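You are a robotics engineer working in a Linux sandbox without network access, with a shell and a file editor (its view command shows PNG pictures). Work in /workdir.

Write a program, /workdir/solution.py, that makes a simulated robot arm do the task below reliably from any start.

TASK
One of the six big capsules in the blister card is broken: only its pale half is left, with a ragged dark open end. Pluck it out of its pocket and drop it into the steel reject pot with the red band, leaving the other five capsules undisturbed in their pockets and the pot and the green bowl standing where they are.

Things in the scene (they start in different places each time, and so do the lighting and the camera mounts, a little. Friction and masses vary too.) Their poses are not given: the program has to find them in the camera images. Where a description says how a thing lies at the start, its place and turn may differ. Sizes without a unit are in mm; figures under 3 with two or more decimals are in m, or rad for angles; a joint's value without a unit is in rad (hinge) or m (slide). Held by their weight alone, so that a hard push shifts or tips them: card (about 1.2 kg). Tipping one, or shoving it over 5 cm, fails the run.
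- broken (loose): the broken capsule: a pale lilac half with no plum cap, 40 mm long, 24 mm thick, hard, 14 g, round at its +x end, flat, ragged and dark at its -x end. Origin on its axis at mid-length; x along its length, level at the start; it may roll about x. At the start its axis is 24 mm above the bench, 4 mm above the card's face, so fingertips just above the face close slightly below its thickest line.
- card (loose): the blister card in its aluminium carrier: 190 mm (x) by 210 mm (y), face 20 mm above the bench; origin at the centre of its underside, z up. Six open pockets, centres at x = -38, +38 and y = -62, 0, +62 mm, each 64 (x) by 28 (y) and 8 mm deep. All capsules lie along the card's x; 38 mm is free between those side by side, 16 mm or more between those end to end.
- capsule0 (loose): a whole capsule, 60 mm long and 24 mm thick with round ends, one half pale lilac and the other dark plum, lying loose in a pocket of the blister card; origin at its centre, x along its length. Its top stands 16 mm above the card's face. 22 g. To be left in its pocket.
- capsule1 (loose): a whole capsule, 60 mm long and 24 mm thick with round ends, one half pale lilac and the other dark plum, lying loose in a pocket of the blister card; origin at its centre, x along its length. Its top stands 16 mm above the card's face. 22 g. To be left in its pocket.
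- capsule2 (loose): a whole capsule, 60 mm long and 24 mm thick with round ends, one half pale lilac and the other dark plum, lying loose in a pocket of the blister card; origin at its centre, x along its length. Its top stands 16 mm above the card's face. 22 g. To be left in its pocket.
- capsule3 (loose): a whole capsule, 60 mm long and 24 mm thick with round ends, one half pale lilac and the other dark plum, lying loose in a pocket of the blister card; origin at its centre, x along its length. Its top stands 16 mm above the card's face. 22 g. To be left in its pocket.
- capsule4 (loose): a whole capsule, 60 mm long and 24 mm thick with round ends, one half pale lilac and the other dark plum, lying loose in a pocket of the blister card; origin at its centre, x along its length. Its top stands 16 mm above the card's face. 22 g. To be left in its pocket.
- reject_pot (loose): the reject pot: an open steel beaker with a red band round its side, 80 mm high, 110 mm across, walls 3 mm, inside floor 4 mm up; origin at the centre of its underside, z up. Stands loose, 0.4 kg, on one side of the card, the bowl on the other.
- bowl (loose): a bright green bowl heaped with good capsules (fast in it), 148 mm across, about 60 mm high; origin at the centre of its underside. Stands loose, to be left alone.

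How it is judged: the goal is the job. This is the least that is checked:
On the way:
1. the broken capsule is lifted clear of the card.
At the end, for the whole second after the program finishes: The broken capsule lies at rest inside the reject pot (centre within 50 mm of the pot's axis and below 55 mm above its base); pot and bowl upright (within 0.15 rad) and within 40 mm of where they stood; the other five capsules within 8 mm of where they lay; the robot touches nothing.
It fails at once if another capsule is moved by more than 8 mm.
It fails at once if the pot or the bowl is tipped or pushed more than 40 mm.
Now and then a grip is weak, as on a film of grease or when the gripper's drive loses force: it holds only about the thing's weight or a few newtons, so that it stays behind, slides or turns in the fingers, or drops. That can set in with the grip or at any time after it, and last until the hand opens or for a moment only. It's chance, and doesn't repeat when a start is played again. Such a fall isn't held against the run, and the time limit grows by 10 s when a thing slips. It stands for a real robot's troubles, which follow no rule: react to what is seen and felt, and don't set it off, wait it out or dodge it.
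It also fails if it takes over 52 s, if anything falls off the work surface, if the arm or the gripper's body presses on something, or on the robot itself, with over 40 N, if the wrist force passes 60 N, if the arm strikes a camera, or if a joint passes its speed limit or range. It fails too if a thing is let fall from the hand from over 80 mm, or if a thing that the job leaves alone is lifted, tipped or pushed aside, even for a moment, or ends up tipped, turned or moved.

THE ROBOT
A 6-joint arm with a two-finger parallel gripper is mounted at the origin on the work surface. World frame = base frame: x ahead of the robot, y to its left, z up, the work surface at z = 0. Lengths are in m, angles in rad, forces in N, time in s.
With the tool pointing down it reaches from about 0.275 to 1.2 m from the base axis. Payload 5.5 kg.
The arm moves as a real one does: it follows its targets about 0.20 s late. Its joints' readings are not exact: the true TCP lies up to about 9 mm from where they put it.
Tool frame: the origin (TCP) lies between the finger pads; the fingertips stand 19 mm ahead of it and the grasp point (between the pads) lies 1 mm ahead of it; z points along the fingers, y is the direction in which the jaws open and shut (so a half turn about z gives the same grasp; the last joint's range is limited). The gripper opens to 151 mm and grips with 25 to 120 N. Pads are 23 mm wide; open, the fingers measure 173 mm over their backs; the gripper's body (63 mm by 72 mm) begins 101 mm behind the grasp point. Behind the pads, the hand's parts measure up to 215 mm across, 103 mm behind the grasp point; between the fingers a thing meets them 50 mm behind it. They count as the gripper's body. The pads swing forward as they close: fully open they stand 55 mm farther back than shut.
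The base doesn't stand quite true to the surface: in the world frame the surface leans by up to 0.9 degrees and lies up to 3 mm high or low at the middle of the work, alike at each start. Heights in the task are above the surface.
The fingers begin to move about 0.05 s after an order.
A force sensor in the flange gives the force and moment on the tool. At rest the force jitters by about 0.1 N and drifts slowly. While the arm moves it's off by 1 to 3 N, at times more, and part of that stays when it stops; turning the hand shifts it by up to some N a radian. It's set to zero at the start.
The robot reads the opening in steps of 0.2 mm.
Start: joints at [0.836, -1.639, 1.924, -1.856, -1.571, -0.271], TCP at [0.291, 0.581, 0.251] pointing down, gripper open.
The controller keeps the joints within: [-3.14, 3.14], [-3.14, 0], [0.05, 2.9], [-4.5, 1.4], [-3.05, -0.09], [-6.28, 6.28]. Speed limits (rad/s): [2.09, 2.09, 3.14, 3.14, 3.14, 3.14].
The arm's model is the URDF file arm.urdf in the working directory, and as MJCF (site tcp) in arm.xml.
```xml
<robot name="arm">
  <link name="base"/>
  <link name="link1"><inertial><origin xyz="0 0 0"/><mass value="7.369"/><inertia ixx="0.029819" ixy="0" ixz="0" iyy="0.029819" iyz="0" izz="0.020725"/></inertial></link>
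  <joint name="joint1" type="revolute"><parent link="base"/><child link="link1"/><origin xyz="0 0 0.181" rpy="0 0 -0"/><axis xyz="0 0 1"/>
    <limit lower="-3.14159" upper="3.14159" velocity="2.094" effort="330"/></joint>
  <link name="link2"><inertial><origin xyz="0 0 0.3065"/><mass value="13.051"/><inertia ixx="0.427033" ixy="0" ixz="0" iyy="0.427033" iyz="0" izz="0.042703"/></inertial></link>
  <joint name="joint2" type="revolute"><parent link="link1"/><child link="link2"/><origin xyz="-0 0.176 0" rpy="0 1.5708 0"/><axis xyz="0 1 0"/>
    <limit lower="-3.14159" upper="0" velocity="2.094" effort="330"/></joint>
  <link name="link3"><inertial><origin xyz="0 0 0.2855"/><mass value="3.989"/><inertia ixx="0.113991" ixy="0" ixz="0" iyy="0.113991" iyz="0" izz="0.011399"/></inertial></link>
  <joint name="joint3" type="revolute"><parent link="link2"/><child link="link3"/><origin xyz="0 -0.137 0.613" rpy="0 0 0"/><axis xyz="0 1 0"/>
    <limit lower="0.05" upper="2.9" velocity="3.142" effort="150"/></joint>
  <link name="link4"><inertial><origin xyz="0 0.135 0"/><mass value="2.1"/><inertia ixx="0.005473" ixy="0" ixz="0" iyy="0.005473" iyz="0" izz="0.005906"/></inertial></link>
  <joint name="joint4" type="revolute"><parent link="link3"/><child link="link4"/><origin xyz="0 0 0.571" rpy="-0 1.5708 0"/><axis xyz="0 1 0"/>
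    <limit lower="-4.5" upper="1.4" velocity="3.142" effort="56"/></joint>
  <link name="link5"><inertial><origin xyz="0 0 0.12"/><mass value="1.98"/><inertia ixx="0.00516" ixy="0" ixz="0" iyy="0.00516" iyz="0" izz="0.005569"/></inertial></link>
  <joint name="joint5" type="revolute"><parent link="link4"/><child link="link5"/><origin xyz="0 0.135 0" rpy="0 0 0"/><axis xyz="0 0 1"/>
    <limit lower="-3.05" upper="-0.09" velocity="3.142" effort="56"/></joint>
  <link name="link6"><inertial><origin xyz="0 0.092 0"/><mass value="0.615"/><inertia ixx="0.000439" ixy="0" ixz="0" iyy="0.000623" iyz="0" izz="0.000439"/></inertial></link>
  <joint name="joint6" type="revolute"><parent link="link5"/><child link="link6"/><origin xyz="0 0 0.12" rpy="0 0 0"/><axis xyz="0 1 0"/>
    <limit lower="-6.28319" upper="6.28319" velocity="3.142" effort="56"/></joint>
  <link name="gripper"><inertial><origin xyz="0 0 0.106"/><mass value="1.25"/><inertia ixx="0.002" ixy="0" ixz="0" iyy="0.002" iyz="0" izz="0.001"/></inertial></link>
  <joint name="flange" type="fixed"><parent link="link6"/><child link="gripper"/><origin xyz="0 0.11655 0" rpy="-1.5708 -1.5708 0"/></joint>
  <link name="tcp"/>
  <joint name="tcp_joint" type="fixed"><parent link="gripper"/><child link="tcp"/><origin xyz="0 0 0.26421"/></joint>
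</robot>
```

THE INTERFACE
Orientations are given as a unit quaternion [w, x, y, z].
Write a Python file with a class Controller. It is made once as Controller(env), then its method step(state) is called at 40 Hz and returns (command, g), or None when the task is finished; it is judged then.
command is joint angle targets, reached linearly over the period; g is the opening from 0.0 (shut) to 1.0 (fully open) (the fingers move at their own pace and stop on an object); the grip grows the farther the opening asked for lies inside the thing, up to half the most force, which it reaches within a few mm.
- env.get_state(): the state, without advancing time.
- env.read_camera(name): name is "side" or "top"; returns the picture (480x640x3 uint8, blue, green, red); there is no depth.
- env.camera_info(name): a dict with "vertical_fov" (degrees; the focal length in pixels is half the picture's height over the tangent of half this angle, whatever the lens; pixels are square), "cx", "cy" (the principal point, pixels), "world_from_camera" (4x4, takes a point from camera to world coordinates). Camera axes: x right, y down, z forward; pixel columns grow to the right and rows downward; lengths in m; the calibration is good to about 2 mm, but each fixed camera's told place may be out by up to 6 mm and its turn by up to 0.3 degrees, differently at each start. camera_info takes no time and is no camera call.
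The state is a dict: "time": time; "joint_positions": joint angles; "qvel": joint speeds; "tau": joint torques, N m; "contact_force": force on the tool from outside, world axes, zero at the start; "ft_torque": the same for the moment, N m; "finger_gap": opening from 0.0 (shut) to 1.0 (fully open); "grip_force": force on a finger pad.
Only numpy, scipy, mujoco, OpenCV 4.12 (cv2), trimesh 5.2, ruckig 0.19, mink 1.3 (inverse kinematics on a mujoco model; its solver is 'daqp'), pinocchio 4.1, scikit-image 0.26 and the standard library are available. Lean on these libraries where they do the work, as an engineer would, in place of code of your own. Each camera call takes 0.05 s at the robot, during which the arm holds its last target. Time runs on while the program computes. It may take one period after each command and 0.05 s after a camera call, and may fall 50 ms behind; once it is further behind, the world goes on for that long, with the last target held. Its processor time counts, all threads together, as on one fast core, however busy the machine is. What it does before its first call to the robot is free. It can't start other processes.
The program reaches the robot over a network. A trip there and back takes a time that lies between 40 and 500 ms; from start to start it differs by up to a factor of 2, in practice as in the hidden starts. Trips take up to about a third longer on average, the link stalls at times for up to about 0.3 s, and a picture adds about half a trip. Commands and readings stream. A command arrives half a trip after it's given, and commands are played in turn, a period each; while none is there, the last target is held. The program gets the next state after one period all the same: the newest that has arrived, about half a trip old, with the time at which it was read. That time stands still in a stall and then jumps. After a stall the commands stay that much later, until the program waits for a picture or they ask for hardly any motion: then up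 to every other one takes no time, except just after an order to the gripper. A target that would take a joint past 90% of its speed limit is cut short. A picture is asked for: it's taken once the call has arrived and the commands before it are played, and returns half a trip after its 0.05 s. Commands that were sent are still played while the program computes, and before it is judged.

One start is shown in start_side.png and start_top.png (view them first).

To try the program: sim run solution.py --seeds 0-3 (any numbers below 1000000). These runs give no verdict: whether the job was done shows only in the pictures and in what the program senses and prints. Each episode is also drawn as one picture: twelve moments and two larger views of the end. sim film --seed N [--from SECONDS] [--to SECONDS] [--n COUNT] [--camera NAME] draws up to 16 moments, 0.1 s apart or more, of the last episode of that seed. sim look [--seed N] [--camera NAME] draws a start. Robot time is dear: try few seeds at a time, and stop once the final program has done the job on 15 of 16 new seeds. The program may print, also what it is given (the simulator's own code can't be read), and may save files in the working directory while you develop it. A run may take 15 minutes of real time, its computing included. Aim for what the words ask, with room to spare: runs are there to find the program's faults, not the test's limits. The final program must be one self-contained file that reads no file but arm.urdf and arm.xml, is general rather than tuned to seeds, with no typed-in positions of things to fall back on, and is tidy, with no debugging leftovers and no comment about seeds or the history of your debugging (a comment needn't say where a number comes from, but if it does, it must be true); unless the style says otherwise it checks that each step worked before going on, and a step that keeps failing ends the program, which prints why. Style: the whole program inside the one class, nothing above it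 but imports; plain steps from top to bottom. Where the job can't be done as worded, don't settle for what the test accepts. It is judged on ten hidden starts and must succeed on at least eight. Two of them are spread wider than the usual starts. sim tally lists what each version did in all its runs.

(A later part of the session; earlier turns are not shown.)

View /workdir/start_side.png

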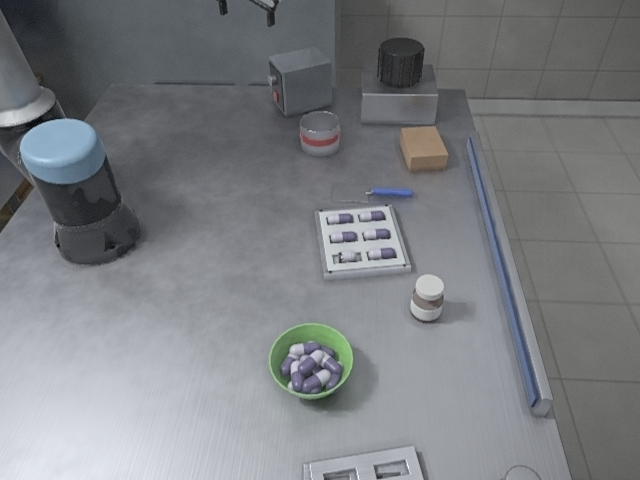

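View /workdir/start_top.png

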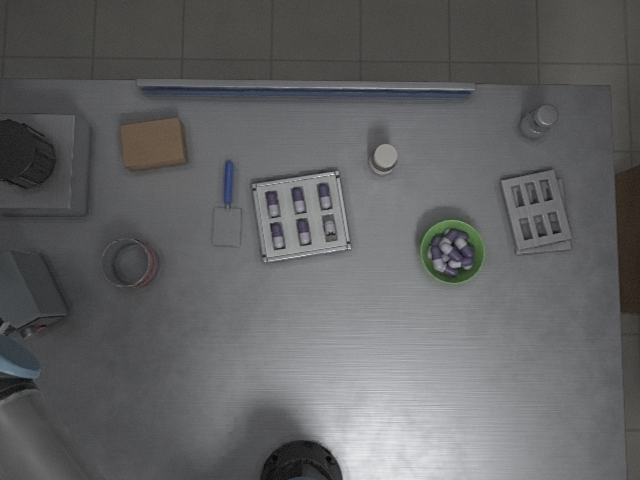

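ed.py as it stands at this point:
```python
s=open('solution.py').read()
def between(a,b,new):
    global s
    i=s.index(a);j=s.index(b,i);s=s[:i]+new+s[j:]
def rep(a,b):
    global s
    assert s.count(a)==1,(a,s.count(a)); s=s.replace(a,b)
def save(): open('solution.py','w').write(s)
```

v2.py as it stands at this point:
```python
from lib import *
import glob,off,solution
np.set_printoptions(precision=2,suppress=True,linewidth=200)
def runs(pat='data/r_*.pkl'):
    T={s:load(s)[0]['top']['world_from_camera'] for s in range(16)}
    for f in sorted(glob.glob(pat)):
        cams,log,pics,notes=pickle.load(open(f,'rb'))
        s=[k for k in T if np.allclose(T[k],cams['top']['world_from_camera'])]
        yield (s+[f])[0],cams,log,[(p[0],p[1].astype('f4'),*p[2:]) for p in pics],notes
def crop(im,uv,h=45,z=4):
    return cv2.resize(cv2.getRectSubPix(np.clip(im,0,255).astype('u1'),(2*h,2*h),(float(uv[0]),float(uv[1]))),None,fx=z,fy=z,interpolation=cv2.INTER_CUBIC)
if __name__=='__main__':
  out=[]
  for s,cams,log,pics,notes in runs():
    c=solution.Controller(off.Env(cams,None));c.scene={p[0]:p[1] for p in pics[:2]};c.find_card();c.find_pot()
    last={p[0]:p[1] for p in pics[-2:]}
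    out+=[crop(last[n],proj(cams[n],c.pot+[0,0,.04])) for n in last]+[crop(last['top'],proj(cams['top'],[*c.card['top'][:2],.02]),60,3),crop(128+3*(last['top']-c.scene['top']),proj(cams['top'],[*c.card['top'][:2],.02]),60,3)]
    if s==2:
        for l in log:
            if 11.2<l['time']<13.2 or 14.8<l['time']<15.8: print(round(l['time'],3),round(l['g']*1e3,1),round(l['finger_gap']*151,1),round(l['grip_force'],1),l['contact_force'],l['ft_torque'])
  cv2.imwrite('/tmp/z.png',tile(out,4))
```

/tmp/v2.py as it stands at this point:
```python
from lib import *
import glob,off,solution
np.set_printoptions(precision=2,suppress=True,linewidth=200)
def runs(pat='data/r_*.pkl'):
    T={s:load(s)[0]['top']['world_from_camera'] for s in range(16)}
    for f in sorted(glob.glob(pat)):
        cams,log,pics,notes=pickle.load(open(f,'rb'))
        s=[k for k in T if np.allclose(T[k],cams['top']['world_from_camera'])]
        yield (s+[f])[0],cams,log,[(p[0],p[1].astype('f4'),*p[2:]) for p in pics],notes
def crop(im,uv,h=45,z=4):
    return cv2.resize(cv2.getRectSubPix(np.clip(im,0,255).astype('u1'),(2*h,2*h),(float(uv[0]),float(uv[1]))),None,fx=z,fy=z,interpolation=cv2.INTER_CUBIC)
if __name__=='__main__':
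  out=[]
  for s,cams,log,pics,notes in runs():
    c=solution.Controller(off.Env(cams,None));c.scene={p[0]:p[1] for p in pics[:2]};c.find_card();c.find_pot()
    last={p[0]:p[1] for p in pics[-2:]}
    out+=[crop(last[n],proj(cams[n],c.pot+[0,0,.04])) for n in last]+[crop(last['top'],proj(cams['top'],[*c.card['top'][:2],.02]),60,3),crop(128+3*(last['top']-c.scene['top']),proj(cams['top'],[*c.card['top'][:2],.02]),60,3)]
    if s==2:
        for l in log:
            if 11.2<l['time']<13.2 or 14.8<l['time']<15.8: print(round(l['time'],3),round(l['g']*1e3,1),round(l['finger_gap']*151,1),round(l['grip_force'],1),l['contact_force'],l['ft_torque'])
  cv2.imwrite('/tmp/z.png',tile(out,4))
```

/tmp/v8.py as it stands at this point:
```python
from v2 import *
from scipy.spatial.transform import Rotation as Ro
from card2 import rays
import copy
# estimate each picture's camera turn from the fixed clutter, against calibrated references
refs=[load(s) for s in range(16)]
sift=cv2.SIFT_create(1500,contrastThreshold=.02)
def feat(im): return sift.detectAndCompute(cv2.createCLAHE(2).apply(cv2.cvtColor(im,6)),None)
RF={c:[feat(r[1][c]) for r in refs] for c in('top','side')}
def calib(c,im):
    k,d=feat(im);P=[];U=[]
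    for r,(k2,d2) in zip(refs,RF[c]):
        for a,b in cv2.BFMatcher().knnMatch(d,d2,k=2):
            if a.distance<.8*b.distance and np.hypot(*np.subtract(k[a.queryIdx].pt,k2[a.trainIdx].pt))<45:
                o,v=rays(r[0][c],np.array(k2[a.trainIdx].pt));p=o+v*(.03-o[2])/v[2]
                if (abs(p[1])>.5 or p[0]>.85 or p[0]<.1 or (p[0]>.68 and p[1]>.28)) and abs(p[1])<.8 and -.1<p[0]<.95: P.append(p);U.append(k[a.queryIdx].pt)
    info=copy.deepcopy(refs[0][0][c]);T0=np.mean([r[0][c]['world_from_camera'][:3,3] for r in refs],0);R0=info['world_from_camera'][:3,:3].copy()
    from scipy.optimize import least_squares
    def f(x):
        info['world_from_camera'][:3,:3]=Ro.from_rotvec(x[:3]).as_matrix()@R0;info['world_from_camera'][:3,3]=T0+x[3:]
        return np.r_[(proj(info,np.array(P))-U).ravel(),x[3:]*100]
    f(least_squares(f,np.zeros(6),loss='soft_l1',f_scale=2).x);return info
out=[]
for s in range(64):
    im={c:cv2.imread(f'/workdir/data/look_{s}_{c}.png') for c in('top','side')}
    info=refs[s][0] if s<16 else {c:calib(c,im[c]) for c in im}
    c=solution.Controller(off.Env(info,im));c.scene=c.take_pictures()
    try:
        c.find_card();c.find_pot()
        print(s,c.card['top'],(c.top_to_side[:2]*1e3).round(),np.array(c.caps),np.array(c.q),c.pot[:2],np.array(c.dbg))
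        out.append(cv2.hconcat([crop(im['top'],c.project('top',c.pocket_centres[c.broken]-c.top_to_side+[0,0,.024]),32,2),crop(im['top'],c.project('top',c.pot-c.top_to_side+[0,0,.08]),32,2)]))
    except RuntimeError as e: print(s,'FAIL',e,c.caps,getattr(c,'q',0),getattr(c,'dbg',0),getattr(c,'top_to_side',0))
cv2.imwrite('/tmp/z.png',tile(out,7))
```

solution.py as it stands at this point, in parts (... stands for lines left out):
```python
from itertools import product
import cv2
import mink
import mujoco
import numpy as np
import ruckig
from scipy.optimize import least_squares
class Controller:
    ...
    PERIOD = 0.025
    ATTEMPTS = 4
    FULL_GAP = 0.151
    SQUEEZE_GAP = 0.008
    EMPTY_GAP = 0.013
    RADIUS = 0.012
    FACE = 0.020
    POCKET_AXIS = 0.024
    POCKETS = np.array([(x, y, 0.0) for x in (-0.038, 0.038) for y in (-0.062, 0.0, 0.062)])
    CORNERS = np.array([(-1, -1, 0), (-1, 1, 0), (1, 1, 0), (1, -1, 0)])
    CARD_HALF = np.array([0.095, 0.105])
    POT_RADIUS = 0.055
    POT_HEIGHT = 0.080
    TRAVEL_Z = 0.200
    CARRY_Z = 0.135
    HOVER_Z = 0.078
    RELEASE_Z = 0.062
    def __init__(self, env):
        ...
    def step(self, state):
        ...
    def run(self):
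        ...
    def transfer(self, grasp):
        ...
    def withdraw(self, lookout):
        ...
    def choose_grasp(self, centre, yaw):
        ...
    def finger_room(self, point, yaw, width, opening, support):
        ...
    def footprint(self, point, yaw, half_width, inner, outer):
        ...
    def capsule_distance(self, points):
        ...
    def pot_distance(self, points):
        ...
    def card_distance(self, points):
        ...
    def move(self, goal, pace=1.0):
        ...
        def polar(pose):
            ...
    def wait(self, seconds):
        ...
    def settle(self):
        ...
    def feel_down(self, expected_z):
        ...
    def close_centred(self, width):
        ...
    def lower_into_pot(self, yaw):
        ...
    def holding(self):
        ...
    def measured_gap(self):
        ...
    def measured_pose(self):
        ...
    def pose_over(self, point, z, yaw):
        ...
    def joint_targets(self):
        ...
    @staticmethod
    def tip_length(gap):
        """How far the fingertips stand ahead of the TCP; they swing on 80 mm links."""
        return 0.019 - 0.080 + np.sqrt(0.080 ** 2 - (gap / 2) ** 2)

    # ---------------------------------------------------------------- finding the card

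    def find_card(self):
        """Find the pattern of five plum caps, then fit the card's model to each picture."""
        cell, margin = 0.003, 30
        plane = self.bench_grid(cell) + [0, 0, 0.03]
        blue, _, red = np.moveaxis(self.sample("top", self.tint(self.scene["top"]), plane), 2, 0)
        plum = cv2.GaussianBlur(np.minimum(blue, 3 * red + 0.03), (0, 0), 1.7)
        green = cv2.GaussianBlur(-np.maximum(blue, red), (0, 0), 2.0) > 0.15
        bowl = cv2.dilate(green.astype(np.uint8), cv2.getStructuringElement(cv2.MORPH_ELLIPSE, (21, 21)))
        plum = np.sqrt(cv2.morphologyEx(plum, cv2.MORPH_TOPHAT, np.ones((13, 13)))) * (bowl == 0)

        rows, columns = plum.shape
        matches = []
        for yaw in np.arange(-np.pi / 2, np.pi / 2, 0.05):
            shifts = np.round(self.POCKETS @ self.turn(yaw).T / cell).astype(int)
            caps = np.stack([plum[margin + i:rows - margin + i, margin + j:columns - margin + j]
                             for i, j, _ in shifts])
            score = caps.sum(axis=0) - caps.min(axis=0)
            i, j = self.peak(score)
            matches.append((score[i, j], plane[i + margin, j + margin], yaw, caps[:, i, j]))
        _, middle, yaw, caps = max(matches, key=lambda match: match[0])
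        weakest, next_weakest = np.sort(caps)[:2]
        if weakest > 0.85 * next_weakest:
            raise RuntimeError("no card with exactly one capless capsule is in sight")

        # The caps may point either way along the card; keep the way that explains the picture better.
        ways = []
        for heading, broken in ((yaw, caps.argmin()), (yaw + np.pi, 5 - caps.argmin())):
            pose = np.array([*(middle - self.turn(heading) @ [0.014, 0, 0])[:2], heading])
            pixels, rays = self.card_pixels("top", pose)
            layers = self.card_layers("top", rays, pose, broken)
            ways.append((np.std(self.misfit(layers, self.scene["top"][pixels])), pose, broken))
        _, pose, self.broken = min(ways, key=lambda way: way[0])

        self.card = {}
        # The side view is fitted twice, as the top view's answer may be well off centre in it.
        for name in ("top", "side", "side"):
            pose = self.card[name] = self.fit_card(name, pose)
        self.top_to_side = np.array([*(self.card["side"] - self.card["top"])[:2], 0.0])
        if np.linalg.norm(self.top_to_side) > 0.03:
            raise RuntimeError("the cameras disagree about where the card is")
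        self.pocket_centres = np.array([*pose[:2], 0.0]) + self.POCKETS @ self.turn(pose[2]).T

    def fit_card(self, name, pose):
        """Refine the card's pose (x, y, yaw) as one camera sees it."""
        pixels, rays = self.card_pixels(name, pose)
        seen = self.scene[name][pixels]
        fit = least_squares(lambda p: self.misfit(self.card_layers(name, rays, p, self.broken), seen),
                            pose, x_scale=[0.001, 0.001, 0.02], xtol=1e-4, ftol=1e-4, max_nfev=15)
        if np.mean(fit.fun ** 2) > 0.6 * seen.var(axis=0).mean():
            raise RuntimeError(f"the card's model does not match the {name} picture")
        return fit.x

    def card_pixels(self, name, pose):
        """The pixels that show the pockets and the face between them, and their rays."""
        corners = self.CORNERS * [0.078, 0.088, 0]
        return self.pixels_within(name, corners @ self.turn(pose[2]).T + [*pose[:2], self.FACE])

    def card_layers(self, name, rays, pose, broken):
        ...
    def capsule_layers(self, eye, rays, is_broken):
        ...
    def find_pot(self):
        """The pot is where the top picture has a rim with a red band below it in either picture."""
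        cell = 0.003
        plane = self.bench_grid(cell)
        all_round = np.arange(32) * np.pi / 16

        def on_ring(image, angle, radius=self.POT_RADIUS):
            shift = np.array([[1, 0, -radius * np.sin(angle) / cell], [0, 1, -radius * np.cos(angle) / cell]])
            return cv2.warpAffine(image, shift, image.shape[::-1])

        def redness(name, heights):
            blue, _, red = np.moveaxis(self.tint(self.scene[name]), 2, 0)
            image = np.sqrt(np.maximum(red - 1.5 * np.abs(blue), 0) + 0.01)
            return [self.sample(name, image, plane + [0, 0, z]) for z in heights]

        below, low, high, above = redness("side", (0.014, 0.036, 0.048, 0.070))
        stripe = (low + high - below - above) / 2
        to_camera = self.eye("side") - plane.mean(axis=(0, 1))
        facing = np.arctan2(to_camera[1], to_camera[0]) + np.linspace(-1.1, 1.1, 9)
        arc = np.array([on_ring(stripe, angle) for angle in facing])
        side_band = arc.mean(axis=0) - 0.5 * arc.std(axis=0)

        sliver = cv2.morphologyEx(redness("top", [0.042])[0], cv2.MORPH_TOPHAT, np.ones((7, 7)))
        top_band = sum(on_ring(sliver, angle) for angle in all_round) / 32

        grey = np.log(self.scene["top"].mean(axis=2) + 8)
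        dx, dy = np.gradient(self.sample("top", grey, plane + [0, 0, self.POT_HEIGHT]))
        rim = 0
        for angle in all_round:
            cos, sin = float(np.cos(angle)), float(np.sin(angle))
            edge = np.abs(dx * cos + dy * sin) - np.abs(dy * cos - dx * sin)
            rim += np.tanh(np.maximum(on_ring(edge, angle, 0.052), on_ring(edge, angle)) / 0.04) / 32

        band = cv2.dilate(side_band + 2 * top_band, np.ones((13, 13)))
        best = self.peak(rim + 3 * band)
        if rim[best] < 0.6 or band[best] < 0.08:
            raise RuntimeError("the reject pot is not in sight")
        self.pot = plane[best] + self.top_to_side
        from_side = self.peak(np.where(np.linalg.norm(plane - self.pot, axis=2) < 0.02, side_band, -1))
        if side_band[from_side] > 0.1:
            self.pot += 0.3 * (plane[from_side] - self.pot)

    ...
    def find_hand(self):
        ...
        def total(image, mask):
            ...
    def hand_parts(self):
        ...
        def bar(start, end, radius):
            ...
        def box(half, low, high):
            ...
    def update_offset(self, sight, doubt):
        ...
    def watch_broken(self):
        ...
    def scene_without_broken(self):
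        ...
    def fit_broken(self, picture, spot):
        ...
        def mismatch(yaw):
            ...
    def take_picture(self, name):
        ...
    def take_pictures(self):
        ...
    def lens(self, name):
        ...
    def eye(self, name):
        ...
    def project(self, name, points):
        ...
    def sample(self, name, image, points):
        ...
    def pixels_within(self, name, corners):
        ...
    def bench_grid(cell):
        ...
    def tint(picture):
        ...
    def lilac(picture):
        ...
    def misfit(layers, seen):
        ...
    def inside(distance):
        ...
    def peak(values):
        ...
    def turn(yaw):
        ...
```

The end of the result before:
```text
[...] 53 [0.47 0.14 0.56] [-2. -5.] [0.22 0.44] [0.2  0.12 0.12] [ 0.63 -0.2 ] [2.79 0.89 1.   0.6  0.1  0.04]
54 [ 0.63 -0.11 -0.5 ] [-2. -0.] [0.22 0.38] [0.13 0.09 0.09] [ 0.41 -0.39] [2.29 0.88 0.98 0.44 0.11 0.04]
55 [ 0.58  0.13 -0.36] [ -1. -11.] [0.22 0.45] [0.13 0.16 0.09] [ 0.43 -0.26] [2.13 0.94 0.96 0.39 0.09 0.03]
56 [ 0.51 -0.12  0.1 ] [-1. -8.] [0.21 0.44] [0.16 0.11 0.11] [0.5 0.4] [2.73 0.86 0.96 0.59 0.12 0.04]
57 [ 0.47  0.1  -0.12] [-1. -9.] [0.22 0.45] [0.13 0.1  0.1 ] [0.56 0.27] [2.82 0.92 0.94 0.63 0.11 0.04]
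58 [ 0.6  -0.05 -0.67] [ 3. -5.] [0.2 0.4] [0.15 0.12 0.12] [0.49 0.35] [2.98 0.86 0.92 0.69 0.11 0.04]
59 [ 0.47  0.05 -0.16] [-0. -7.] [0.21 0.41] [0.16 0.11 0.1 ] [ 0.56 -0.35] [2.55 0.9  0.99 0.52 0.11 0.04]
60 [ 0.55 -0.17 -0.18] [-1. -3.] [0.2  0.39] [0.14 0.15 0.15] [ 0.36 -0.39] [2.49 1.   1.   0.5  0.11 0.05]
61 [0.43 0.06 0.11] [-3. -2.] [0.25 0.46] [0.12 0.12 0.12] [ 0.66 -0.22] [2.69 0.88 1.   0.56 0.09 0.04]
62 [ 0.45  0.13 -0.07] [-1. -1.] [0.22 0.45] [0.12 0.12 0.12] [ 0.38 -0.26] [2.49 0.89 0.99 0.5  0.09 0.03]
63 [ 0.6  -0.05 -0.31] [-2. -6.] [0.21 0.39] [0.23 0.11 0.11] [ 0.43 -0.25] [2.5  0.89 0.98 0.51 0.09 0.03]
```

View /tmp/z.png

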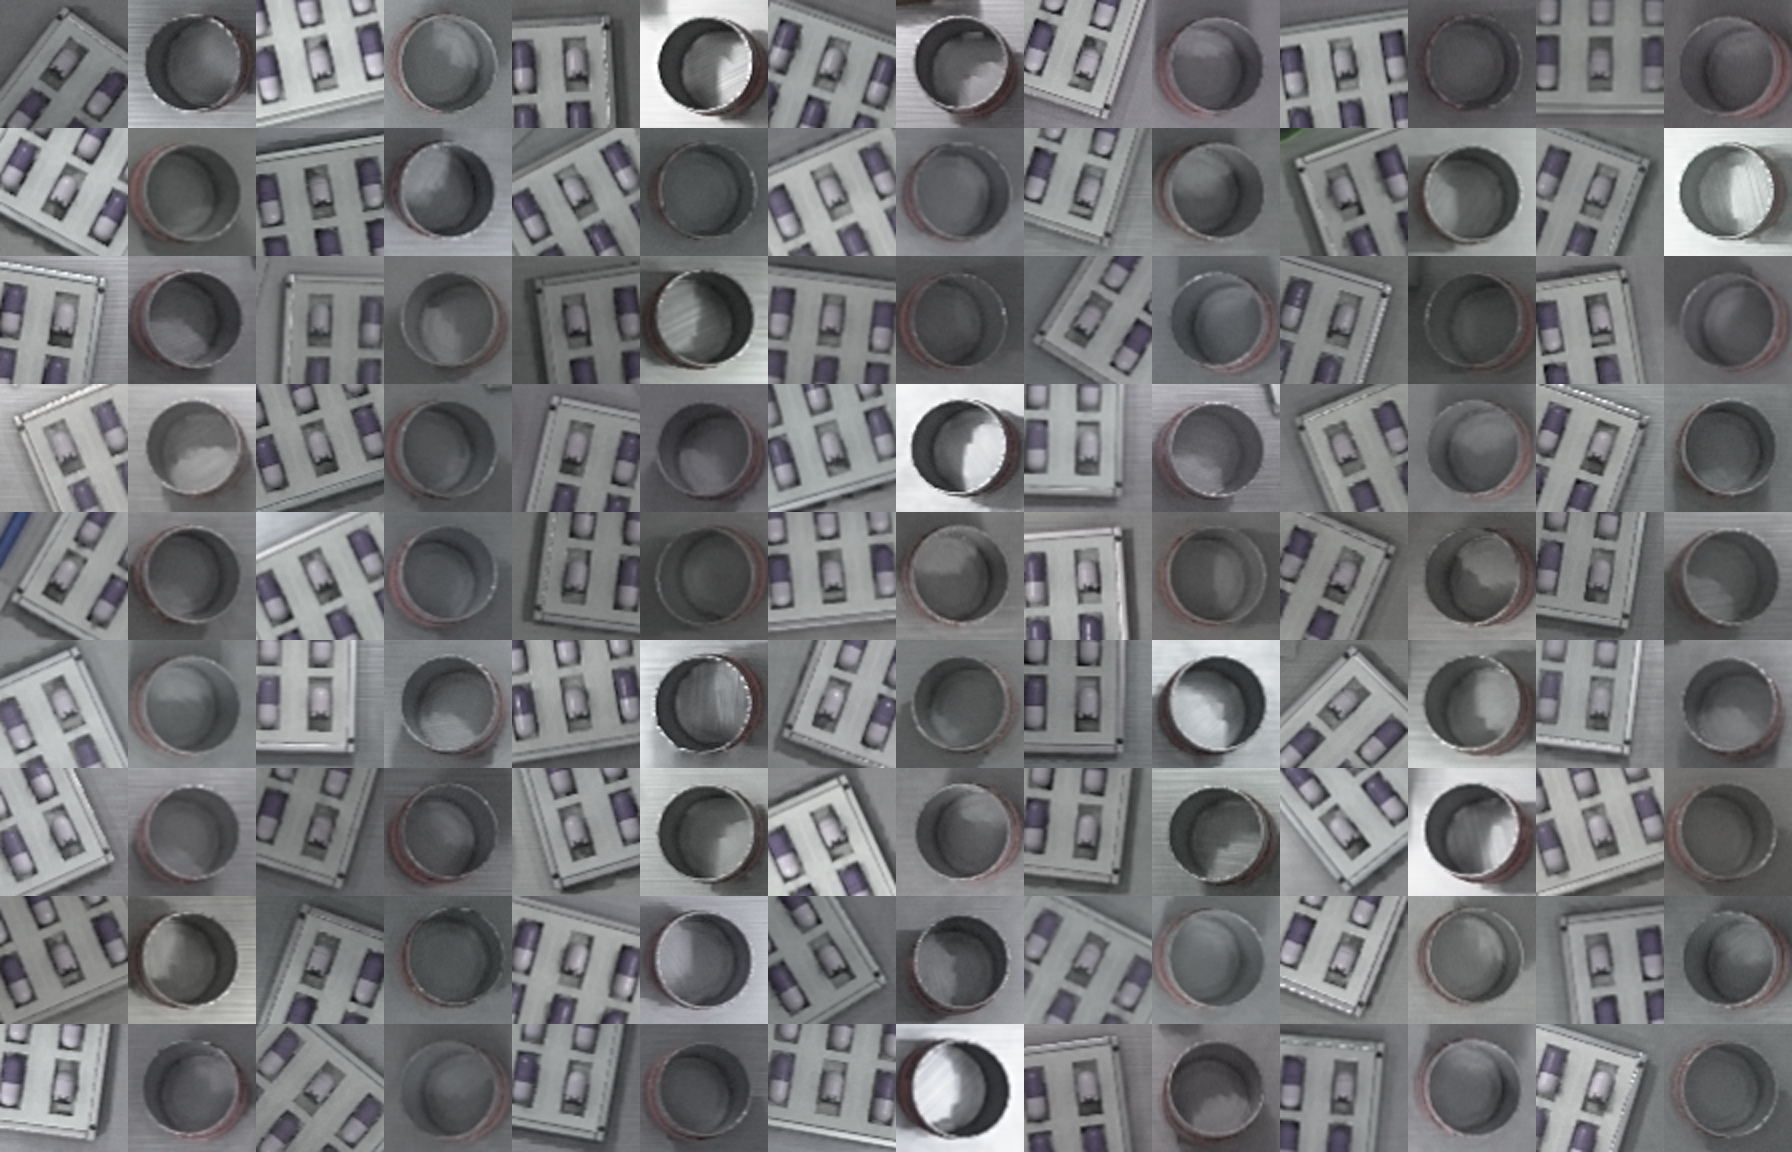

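```bash
cd /workdir; sed -n '1,/^out=\[\]/p' /tmp/v8.py > /tmp/v9.py; cat >> /tmp/v9.py <<'E'
for s in (41,46):
    im={c:cv2.imread(f'/workdir/data/look_{s}_{c}.png') for c in('top','side')}
    info={c:calib(c,im[c]) for c in im}
    c=solution.Controller(off.Env(info,im));c.scene=c.take_pictures()
    try:c.find_card()
    except RuntimeError: pass
    print(info['side']['world_from_camera'][:3,3],info['top']['world_from_camera'][:3,3])
    out+=[crop(im[n],c.project(n,np.array([*c.card['top'][:2],.02])),70,5) for n in im]
cv2.imwrite('/tmp/z.png',tile(out,2))
for s in (0,6,12):
    info,im,_=refs[s];c=solution.Controller(off.Env(info,im));c.scene=c.take_pictures();c.find_card();r=[]
    for d in [(0,.02),(0,-.02),(.015,0),(-.015,0),(.012,.018),(-.012,-.018),(0,.028),(0,-.028)]:
        try: p=c.fit_card('side',c.fit_card('side',c.card['side']+[*d,0]));r.append(round(np.linalg.norm(p-c.card['side'])*1e3,1))
        except RuntimeError: r.append('F')
    print(s,*r)
E
OMP_NUM_THREADS=1 OPENBLAS_NUM_THREADS=1 python /tmp/v9.py
```

View /tmp/z.png

```text
[ 0.61 -0.83  0.87] [0.43 0.   1.41]
[ 0.59 -0.81  0.85] [0.44 0.06 1.41]
0 F 0.0 0.0 0.1 F 3.3 F F
6 F 15.5 0.3 0.0 F 15.6 F 15.7
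12 F 0.7 0.1 0.1 F F F F
```

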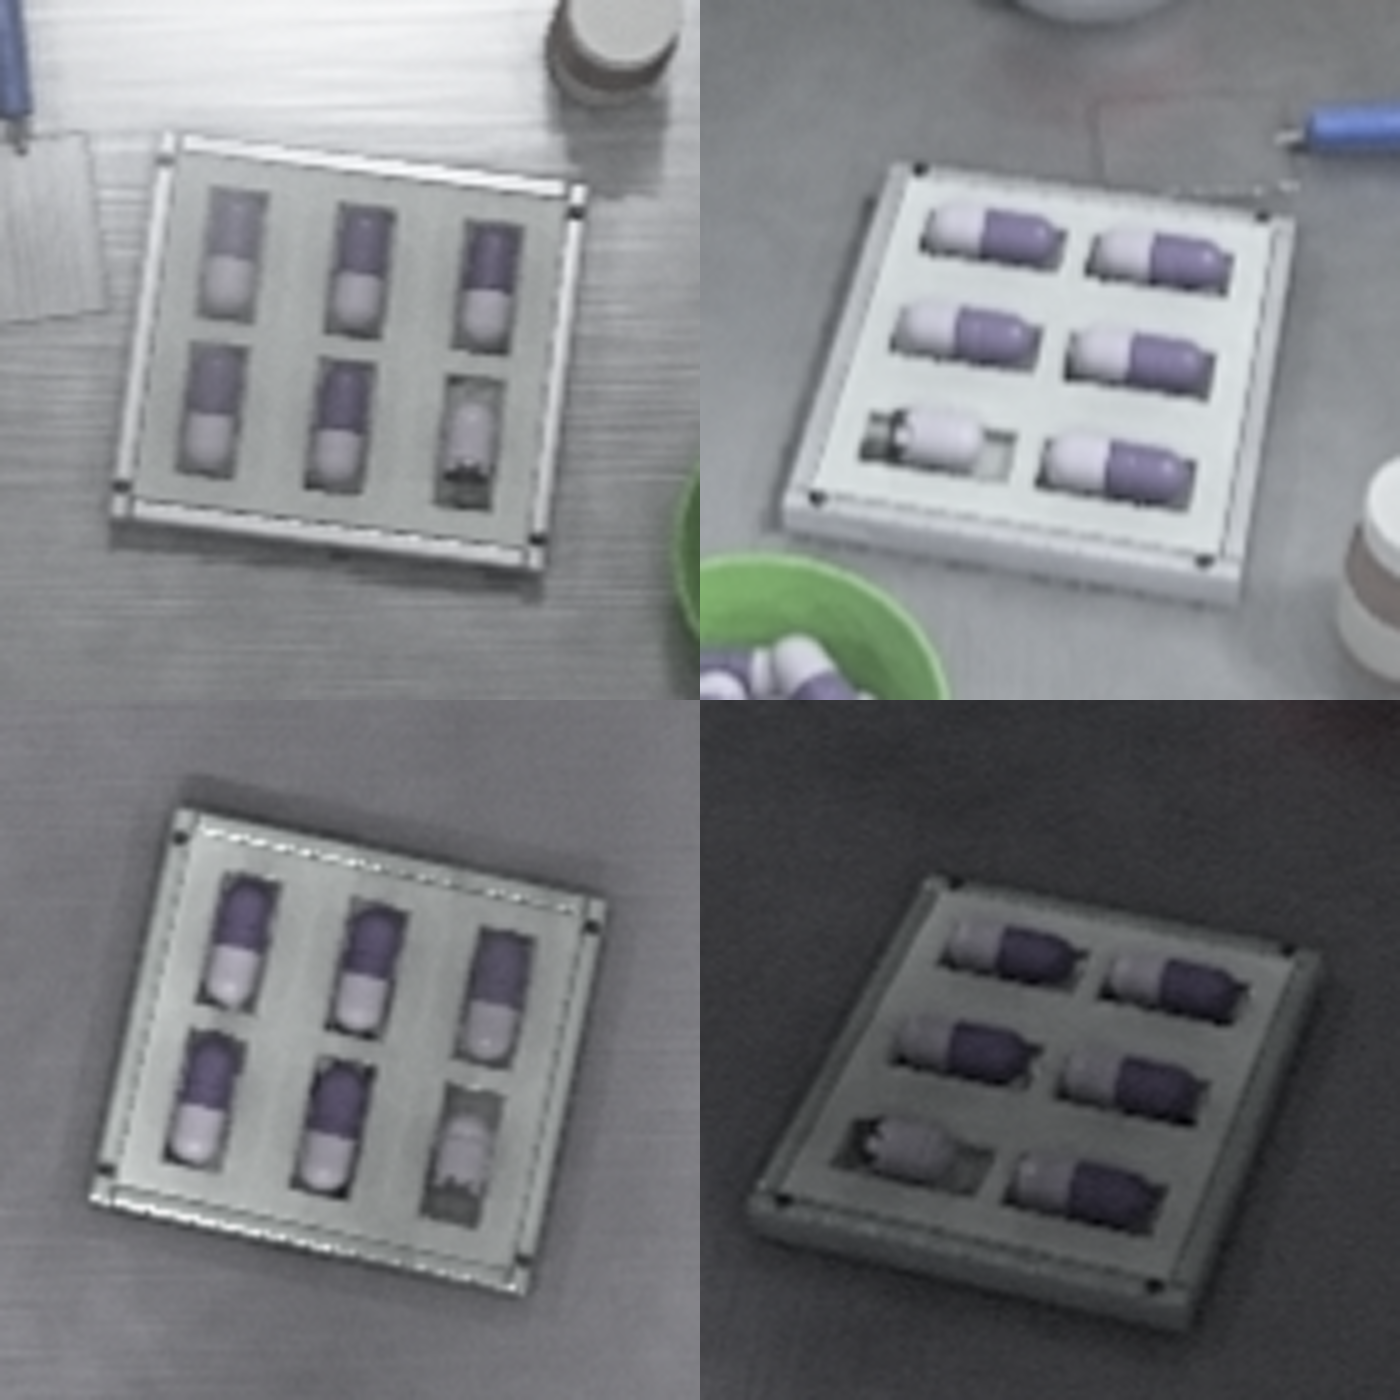

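```bash
cd /workdir; python - <<'E'
from ed import *
between("    def find_card","    def fit_card",'''    def find_card(self):
        """Find the pattern of five plum caps, then fit the card's model to each picture."""
        cell, margin = 0.003, 30
        plane = self.bench_grid(cell) + [0, 0, 0.03]
        tints = {name: self.sample(name, self.tint(self.scene[name]), plane) for name in self.cameras}
        green = cv2.GaussianBlur(-tints["top"][..., ::2].max(axis=2), (0, 0), 2.0) > 0.15
        bowl = cv2.dilate(green.astype(np.uint8), cv2.getStructuringElement(cv2.MORPH_ELLIPSE, (21, 21)))
        plum = {}
        for name, tint in tints.items():
            blobs = cv2.GaussianBlur(np.minimum(tint[..., 0], 3 * tint[..., 2] + 0.03), (0, 0), 1.7)
            plum[name] = np.sqrt(cv2.morphologyEx(blobs, cv2.MORPH_TOPHAT, np.ones((13, 13)))) * (bowl == 0)
        places = plane[margin:-margin, margin:-margin]

        def match(image, yaw, allowed=True):
            """The best place for the pattern at one yaw: its score, the place, and each cap's strength."""
            shifts = margin + np.round(self.POCKETS @ self.turn(yaw).T / cell).astype(int)
            caps = np.stack([image[i:i + places.shape[0], j:j + places.shape[1]] for i, j, _ in shifts])
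            score = (caps.sum(axis=0) - caps.min(axis=0)) * allowed
            i, j = self.peak(score)
            return score[i, j], places[i, j], caps[:, i, j]

        # Glare can wash caps out in one view, so both views vote. They may differ by some cells.
        both = plum["top"] + 0.5 * cv2.dilate(plum["side"], np.ones((9, 9)))
        yaw = max(np.arange(-np.pi / 2, np.pi / 2, 0.05), key=lambda yaw: match(both, yaw)[0])
        near = np.linalg.norm(places - match(both, yaw)[1], axis=2) < 0.03
        found = {name: match(plum[name], yaw, near) for name in self.cameras}
        caps = found["top"][2] + found["side"][2]
        weakest, next_weakest = np.sort(caps)[:2]
        if weakest > 0.85 * next_weakest:
            raise RuntimeError("no card with exactly one capless capsule is in sight")

        def rough_pose(name, heading):
            return np.array([*(found[name][1] - self.turn(heading) @ [0.014, 0, 0])[:2], heading])

        # The caps may point either way along the card; keep the way that explains the picture better.
        ways = []
        for heading, broken in ((yaw, caps.argmin()), (yaw + np.pi, 5 - caps.argmin())):
            pixels, rays = self.card_pixels("top", rough_pose("top", heading))
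            layers = self.card_layers("top", rays, rough_pose("top", heading), broken)
            ways.append((np.std(self.misfit(layers, self.scene["top"][pixels])), heading, broken))
        _, yaw, self.broken = min(ways)

        self.card = {name: self.fit_card(name, rough_pose(name, yaw)) for name in self.cameras}
        self.top_to_side = np.array([*(self.card["side"] - self.card["top"])[:2], 0.0])
        x, y, yaw = self.card["side"]
        self.pocket_centres = np.array([x, y, 0.0]) + self.POCKETS @ self.turn(yaw).T

''')
save()
E
sed -e 's/^        if rim\[best\] < 0.6/        self.dbg=[rim[best],band[best]]\n&/' -e 's/^        if weakest > /        self.caps=[weakest\/next_weakest]\n&/' -e 's/^        if np.mean(fit.fun/        self.q=getattr(self,"q",[])+[np.mean(fit.fun**2)\/seen.var(axis=0).mean(),np.linalg.norm((fit.x-pose)[:2])*1e3]\n&/' solution.py > /tmp/solution.py
rm -f /tmp/z.png; OMP_NUM_THREADS=1 OPENBLAS_NUM_THREADS=1 python /tmp/v8.py; python - <<'E'
from v2 import *
import copy
for s in (0,6,12):
    info,im,_=load(s);r=[]
    for d in [(0,0),(0,.02),(0,-.02),(.018,0),(-.018,0),(.012,.015),(-.012,-.015)]:
        i=copy.deepcopy(info);i['side']['world_from_camera'][:2,3]+=d
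        c=solution.Controller(off.Env(i,im));c.scene=c.take_pictures();c.find_card();r.append(((c.top_to_side[:2]-d)*1e3).round(1))
    print(s,*r)
E
```

```text
0 [ 0.63 -0.13 -0.63] [-2. -5.] [0.49] [0.15 3.43 0.1  7.25] [0.41 0.31] [1.  0.6]
1 [0.45 0.13 0.23] [  7. -21.] [0.47] [0.12 1.63 0.38 4.36] [ 0.37 -0.24] [0.99 0.5 ]
2 [ 0.6  -0.05  0.06] [4. 0.] [0.51] [0.21 5.06 0.12 6.6 ] [0.55 0.4 ] [1.  0.6]
3 [ 0.53 -0.11 -0.33] [4. 1.] [0.59] [0.23 2.45 0.11 6.85] [0.65 0.26] [1.   0.61]
4 [ 0.56  0.08 -0.34] [ 5. -7.] [0.52] [0.15 2.91 0.13 7.98] [ 0.5  -0.37] [0.99 0.42]
5 [0.63 0.01 0.15] [-2.  0.] [0.52] [0.18 1.47 0.09 7.26] [ 0.42 -0.21] [0.91 0.56]
6 [0.5  0.09 0.01] [2. 6.] [0.6] [0.11 2.27 0.12 6.5 ] [0.49 0.43] [0.98 0.66]
7 [ 0.56 -0.06 -0.47] [-5.  2.] [0.5] [0.14 2.72 0.08 4.53] [ 0.44 -0.43] [1.   0.45]
8 [ 0.57 -0.01  0.19] [ 1. -6.] [0.5] [0.11 3.35 0.12 8.63] [ 0.39 -0.33] [1.   0.47]
9 [0.62 0.02 0.51] [-10.  -5.] [0.54] [0.22 5.12 0.11 5.49] [ 0.44 -0.25] [0.96 0.34]
10 [ 0.43 -0.07  0.38] [4. 4.] [0.53] [0.17 2.74 0.15 0.69] [ 0.47 -0.32] [0.95 0.27]
11 [ 0.49 -0.09 -0.31] [6. 4.] [0.54] [0.13 3.24 0.11 6.27] [ 0.41 -0.45] [0.99 0.37]
12 [0.45 0.17 0.37] [-6. -6.] [0.4] [ 0.27  3.2   0.16 10.47] [ 0.53 -0.24] [1.   0.51]
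13 [ 0.56  0.09 -0.37] [-9. -8.] [0.5] [ 0.14  2.53  0.15 10.27] [0.47 0.32] [1.   0.51]
14 [ 0.53 -0.12 -0.16] [ -2. -11.] [0.47] [0.11 4.74 0.12 7.5 ] [ 0.46 -0.41] [1.   0.47]
15 [ 0.63  0.02 -0.06] [ 0. -4.] [0.49] [0.12 1.03 0.17 9.37] [0.57 0.26] [0.99 0.64]
16 [0.6  0.06 0.15] [ 0. -2.] [0.45] [0.18 3.23 0.18 9.32] [ 0.51 -0.36] [1.   0.48]
17 [ 0.63 -0.07 -0.1 ] [-3. -3.] [0.47] [0.14 2.71 0.08 7.31] [ 0.48 -0.39] [0.92 0.55]
18 [ 0.49 -0.01 -0.58] [-1. -6.] [0.45] [0.19 1.88 0.18 9.3 ] [0.59 0.38] [0.98 0.69]
19 [ 0.51  0.06 -0.3 ] [-2. -7.] [0.49] [0.17 4.17 0.12 7.75] [0.56 0.43] [0.96 0.67]
20 [ 0.53 -0.11  0.18] [ 0. -3.] [0.47] [0.11 1.84 0.1  6.8 ] [0.47 0.35] [0.98 0.69]
21 [ 0.57 -0.01  0.43] [-3. -6.] [0.49] [0.11 4.26 0.09 7.74] [0.57 0.24] [1.   0.56]
22 [ 0.56 -0.05  0.31] [-0. -8.] [0.51] [0.12 3.71 0.09 6.44] [ 0.45 -0.44] [0.99 0.43]
23 [ 0.52  0.14 -0.2 ] [ 2. -6.] [0.42] [0.12 4.21 0.13 8.23] [0.58 0.32] [1.   0.61]
24 [0.57 0.07 0.29] [-2. -5.] [0.53] [ 0.15  3.95  0.18 10.49] [0.49 0.39] [1.   0.52]
25 [ 0.5  -0.12 -0.06] [-0. -1.] [0.49] [0.13 3.32 0.13 5.98] [ 0.48 -0.41] [0.99 0.43]
26 [0.54 0.08 0.41] [-0. -9.] [0.49] [0.14 5.01 0.11 8.61] [0.51 0.34] [0.98 0.72]
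27 [ 0.58  0.08 -0.33] [-1. -8.] [0.44] [0.12 2.23 0.13 8.15] [ 0.48 -0.21] [1.   0.58]
28 [ 0.66  0.03 -0.52] [ 1. -4.] [0.46] [0.12 1.91 0.13 7.78] [ 0.39 -0.33] [1.   0.52]
29 [0.6  0.11 0.41] [ 1. -5.] [0.49] [0.1  3.73 0.09 7.8 ] [ 0.61 -0.33] [0.98 0.48]
30 [ 0.5  -0.09 -0.14] [-3. -3.] [0.51] [0.17 2.14 0.13 5.84] [0.38 0.38] [0.97 0.67]
31 [ 0.61 -0.06  0.08] [ 3. -5.] [0.54] [0.12 5.04 0.11 7.09] [ 0.44 -0.3 ] [0.99 0.47]
32 [0.51 0.11 0.07] [-1. -4.] [0.58] [0.16 5.73 0.11 7.36] [ 0.5  -0.27] [0.96 0.46]
33 [ 0.52 -0.06 -0.4 ] [-1. -8.] [0.53] [0.16 3.23 0.12 5.34] [0.47 0.4 ] [0.94 0.55]
34 [ 0.51 -0.02 -0.17] [ 2. -6.] [0.51] [0.13 1.88 0.12 5.21] [ 0.47 -0.37] [0.99 0.44]
35 [ 0.53 -0.09  0.4 ] [-1. -5.] [0.52] [0.11 5.76 0.09 8.87] [ 0.44 -0.39] [0.99 0.47]
36 [ 0.61 -0.03 -0.02] [-0. -9.] [0.5] [0.12 3.52 0.1  6.27] [0.6  0.27] [0.99 0.55]
37 [ 0.48 -0.07  0.12] [-3. -7.] [0.57] [0.24 4.62 0.14 2.54] [0.4  0.29] [1.   0.55]
38 [ 0.55 -0.08 -0.34] [ 0. -5.] [0.45] [0.12 2.39 0.13 6.68] [0.51 0.23] [0.99 0.6 ]
39 [0.46 0.06 0.  ] [ 1. -8.] [0.51] [0.14 4.85 0.15 7.52] [ 0.58 -0.35] [1.   0.45]
40 [ 0.52 -0.07 -0.8 ] [-2.  1.] [0.43] [0.15 2.8  0.07 7.79] [0.6  0.38] [1.   0.62]
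41 [ 0.61 -0.07 -0.14] [ 0. -2.] [0.58] [0.17 2.87 0.09 4.85] [0.62 0.22] [0.98 0.62]
42 [0.58 0.04 0.45] [ 0. -2.] [0.5] [ 0.19  2.79  0.21 10.81] [ 0.57 -0.32] [0.99 0.53]
43 [ 0.56 -0.13 -0.3 ] [ 0. -3.] [0.5] [0.11 2.6  0.08 7.24] [ 0.6  -0.36] [0.95 0.62]
44 [0.56 0.06 0.3 ] [-2. -6.] [0.55] [0.15 4.71 0.1  5.44] [0.51 0.29] [1.   0.45]
45 [0.5  0.07 0.43] [-2. -8.] [0.47] [0.17 2.01 0.1  7.51] [0.45 0.3 ] [1.   0.67]
46 [ 0.46 -0.04 -0.24] [ -1. -13.] [0.53] [0.21 3.49 0.14 5.32] [0.59 0.33] [0.98 0.61]
47 [ 0.54  0.09 -0.13] [-0. -5.] [0.47] [0.12 3.61 0.13 9.86] [0.57 0.34] [1.   0.61]
48 [0.55 0.13 0.7 ] [-1. -6.] [0.48] [0.13 1.42 0.09 9.21] [0.61 0.36] [1.   0.65]
49 [0.61 0.09 0.3 ] [ 2. -5.] [0.54] [0.13 4.11 0.1  4.23] [ 0.51 -0.37] [0.98 0.43]
50 [0.53 0.02 0.41] [-0. -3.] [0.47] [0.14 1.86 0.13 7.18] [ 0.46 -0.38] [1.   0.44]
51 [ 0.44  0.06 -0.37] [-3. -3.] [0.51] [0.2  3.81 0.15 9.56] [ 0.5 -0.2] [0.92 0.6 ]
52 [ 0.46  0.06 -0.23] [-1. -3.] [0.49] [ 0.26  2.15  0.23 10.52] [ 0.43 -0.26] [1.   0.54]
53 [0.47 0.14 0.56] [-2. -5.] [0.48] [0.2  2.82 0.13 7.58] [ 0.63 -0.2 ] [1.  0.6]
54 [ 0.63 -0.11 -0.5 ] [-2. -0.] [0.52] [0.13 5.07 0.1  6.24] [ 0.41 -0.39] [0.98 0.44]
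55 [ 0.58  0.13 -0.36] [ -1. -11.] [0.51] [0.13 3.41 0.11 8.2 ] [ 0.43 -0.26] [0.96 0.39]
56 [ 0.51 -0.12  0.1 ] [-1. -8.] [0.48] [0.16 4.12 0.15 5.86] [0.5 0.4] [0.96 0.59]
57 [ 0.47  0.1  -0.12] [-1. -9.] [0.51] [0.13 1.56 0.1  9.34] [0.56 0.27] [0.94 0.63]
58 [ 0.6  -0.05 -0.67] [ 3. -5.] [0.46] [0.15 1.14 0.14 9.84] [0.49 0.35] [0.92 0.69]
59 [ 0.47  0.05 -0.16] [-0. -6.] [0.47] [0.16 4.87 0.13 9.54] [ 0.56 -0.35] [0.99 0.52]
60 [ 0.55 -0.17 -0.18] [-1. -3.] [0.48] [0.14 1.81 0.17 8.69] [ 0.36 -0.39] [1.  0.5]
61 [0.43 0.06 0.11] [-3. -2.] [0.53] [0.12 4.14 0.15 9.18] [ 0.66 -0.22] [1.   0.56]
62 [ 0.45  0.13 -0.07] [-1. -1.] [0.49] [0.12 3.89 0.14 8.89] [ 0.38 -0.26] [0.99 0.5 ]
63 [ 0.6  -0.05 -0.31] [-2. -6.] [0.51] [0.23 5.18 0.12 6.71] [ 0.43 -0.25] [0.98 0.51]
0 [-2.4 -4.7] [-2.4 -4.7] [-2.4 -4.7] [-2.4 -4.7] [-2.4 -4.7] [-2.4 -4.7] [-2.4 -4.7]
6 [2.4 5.9] [2.4 5.9] [2.4 5.9] [2.4 5.9] [2.4 5.9] [2.4 5.9] [2.4 5.9]
12 [-5.6 -6.4] [-5.5 -6.4] [-5.4 -6.4] [-5.6 -6.4] [-5.5 -6.3] [-5.5 -6.3] [-5.6 -6.4]
```

```bash
cd /workdir; python - <<'E'
from ed import *
rep("plane = self.bench_grid(cell) + [0, 0, 0.03]","plane = self.bench_grid(cell) + [0, 0, self.POCKET_AXIS]")
between("    def fit_card","    def card_pixels",'''    def fit_card(self, name, rough):
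        """Refine the card's pose (x, y, yaw) as one camera sees it: first on a grid, then by least squares."""
        def mismatch(pose, pixels, rays, stride=1):
            layers = self.card_layers(name, rays[::stride], pose, self.broken)
            return self.misfit(layers, self.scene[name][pixels][::stride])

        view = self.card_pixels(name, rough)
        nearby = [rough + [x, y, 0] for x, y in product(np.linspace(-0.008, 0.008, 5), repeat=2)]
        start = min(nearby, key=lambda pose: np.std(mismatch(pose, *view, stride=3)))
        pixels, rays = self.card_pixels(name, start)
        fit = least_squares(mismatch, start, args=(pixels, rays), x_scale=[0.001, 0.001, 0.02],
                            xtol=1e-4, ftol=1e-4, max_nfev=15)
        if np.mean(fit.fun ** 2) > 0.6 * self.scene[name][pixels].var(axis=0).mean():
            raise RuntimeError(f"the card's model does not match the {name} picture")
        return fit.x

''')
save()
E
sed -e 's/^        if rim\[best\] < 0.6/        self.dbg=[rim[best],band[best]]\n&/' -e 's/^        if weakest > /        self.caps=[weakest\/next_weakest]\n&/' -e 's/^        if np.mean(fit.fun/        self.q=getattr(self,"q",[])+[np.mean(fit.fun**2)\/self.scene[name][pixels].var(axis=0).mean(),np.linalg.norm((fit.x-rough)[:2])*1e3]\n&/' solution.py > /tmp/solution.py
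sed -i 's/^        print(s,c.card.*/        Q=globals().setdefault("Q",[]);Q.append([*c.caps,*c.q,*c.dbg]);print(s,(c.top_to_side[:2]*1e3).round(1),end="; ") if s<16 else 0/' /tmp/v8.py; echo 'print();print(len(Q),np.min(Q,0),np.max(Q,0))' >> /tmp/v8.py
OMP_NUM_THREADS=1 OPENBLAS_NUM_THREADS=1 python /tmp/v8.py; mv data/r_*.pkl data/old/; cat solution.py harness.txt > dev.py; sim run dev.py --seeds 46,41,40,48 | grep -v drawn
```

```text
0 [-2.4 -4.6]; 1 [  3.5 -12.7]; 2 [3.7 0.2]; 3 [4.5 0.9]; 4 [ 5.1 -6.6]; 5 [-1.5  0.2]; 6 [2.4 5.8]; 7 [-4.7  2.3]; 8 [ 0.9 -5.6]; 9 [-10.   -5.2]; 10 [3.6 4. ]; 11 [6.2 4.4]; 12 [-5.4 -6.5]; 13 [-8.7 -7.6]; 14 [ -1.6 -10.5]; 15 [ 0.3 -4.3]; 
64 [0.41 0.1  1.03 0.06 1.37 0.91 0.27] [0.6  0.27 5.77 0.19 6.83 1.   0.72]
seed 46: ran (31.73 s, 0.8 s of it while the program computed)
  peaks (forces smoothed over 0.04 s; joint_speed as a share of its limit): {'wrist_N': 14.73, 'joint_speed': 0.59}
  printed:
    t=0.0 grasp [404.5 -96.9   0. ] skew 0.00 width 0.024 open 0.050 sup 0.020
    t=4.5 offset [-2.9 12.   1. ] t2s [0.9 9.9 0. ]
    t=9.7 offset [-4.2 17.1 -4.5] t2s [0.9 9.9 0. ]
    t=13.7 gave [0.2 0.7] gap 22.9 force 12.7
    At 13.7 s: the grip is weak.
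    t=16.7 gave [0. 0.] gap 18.6 force 61.5
    Done: the broken capsule is seen at rest in the pot.
seed 41: ran (30.24 s, 0.74 s of it while the program computed)
  peaks (forces smoothed over 0.04 s; joint_speed as a share of its limit): {'wrist_N': 7.85, 'joint_speed': 0.54}
  printed:
    t=0.0 grasp [ 559.5 -134.5    0. ] skew 0.00 width 0.024 open 0.050 sup 0.020
    t=4.5 offset [-6.7  3.   0.8] t2s [ 1.6 -6.4  0. ]
    t=10.0 offset [-7.   6.2 -2.8] t2s [ 1.6 -6.4  0. ]
    t=14.0 gave [0.3 1.7] gap 23.8 force 2.3
    At 14.0 s: the grip is weak.
    t=16.9 gave [0. 0.] gap 18.6 force 61.5
    Done: the broken capsule is seen at rest in the pot.
seed 40: ran (27.34 s, 0.82 s of it while the program computed)
  peaks (forces smoothed over 0.04 s; joint_speed as a share of its limit): {'wrist_N': 9.89, 'joint_speed': 0.72}
  printed:
    t=0.0 grasp [590.8 -39.6   0. ] skew 0.00 width 0.024 open 0.050 sup 0.020
    t=4.2 offset [ 0.4 12.6  1. ] t2s [13.6 11.5  0. ]
    t=10.0 offset [ 0.3 15.4 -1.7] t2s [13.6 11.5  0. ]
    t=13.7 gave [0.5 0.5] gap 18.6 force 61.4
    Done: the broken capsule is seen at rest in the pot.
seed 48: ran (27.27 s, 0.43 s of it while the program computed)
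  peaks (forces smoothed over 0.04 s; joint_speed as a share of its limit): {'wrist_N': 11.78, 'joint_speed': 0.51}
  printed:
    t=0.0 grasp [473.2 153.    0. ] skew 0.00 width 0.024 open 0.050 sup 0.020
    t=3.8 offset [-8.6  7.   0.7] t2s [-7.9  7.9  0. ]
    t=10.6 offset [-9.   9.4 -1.2] t2s [-7.9  7.9  0. ]
    t=14.2 gave [0. 0.] gap 18.6 force 61.5
    Done: the broken capsule is seen at rest in the pot.
4 run
```

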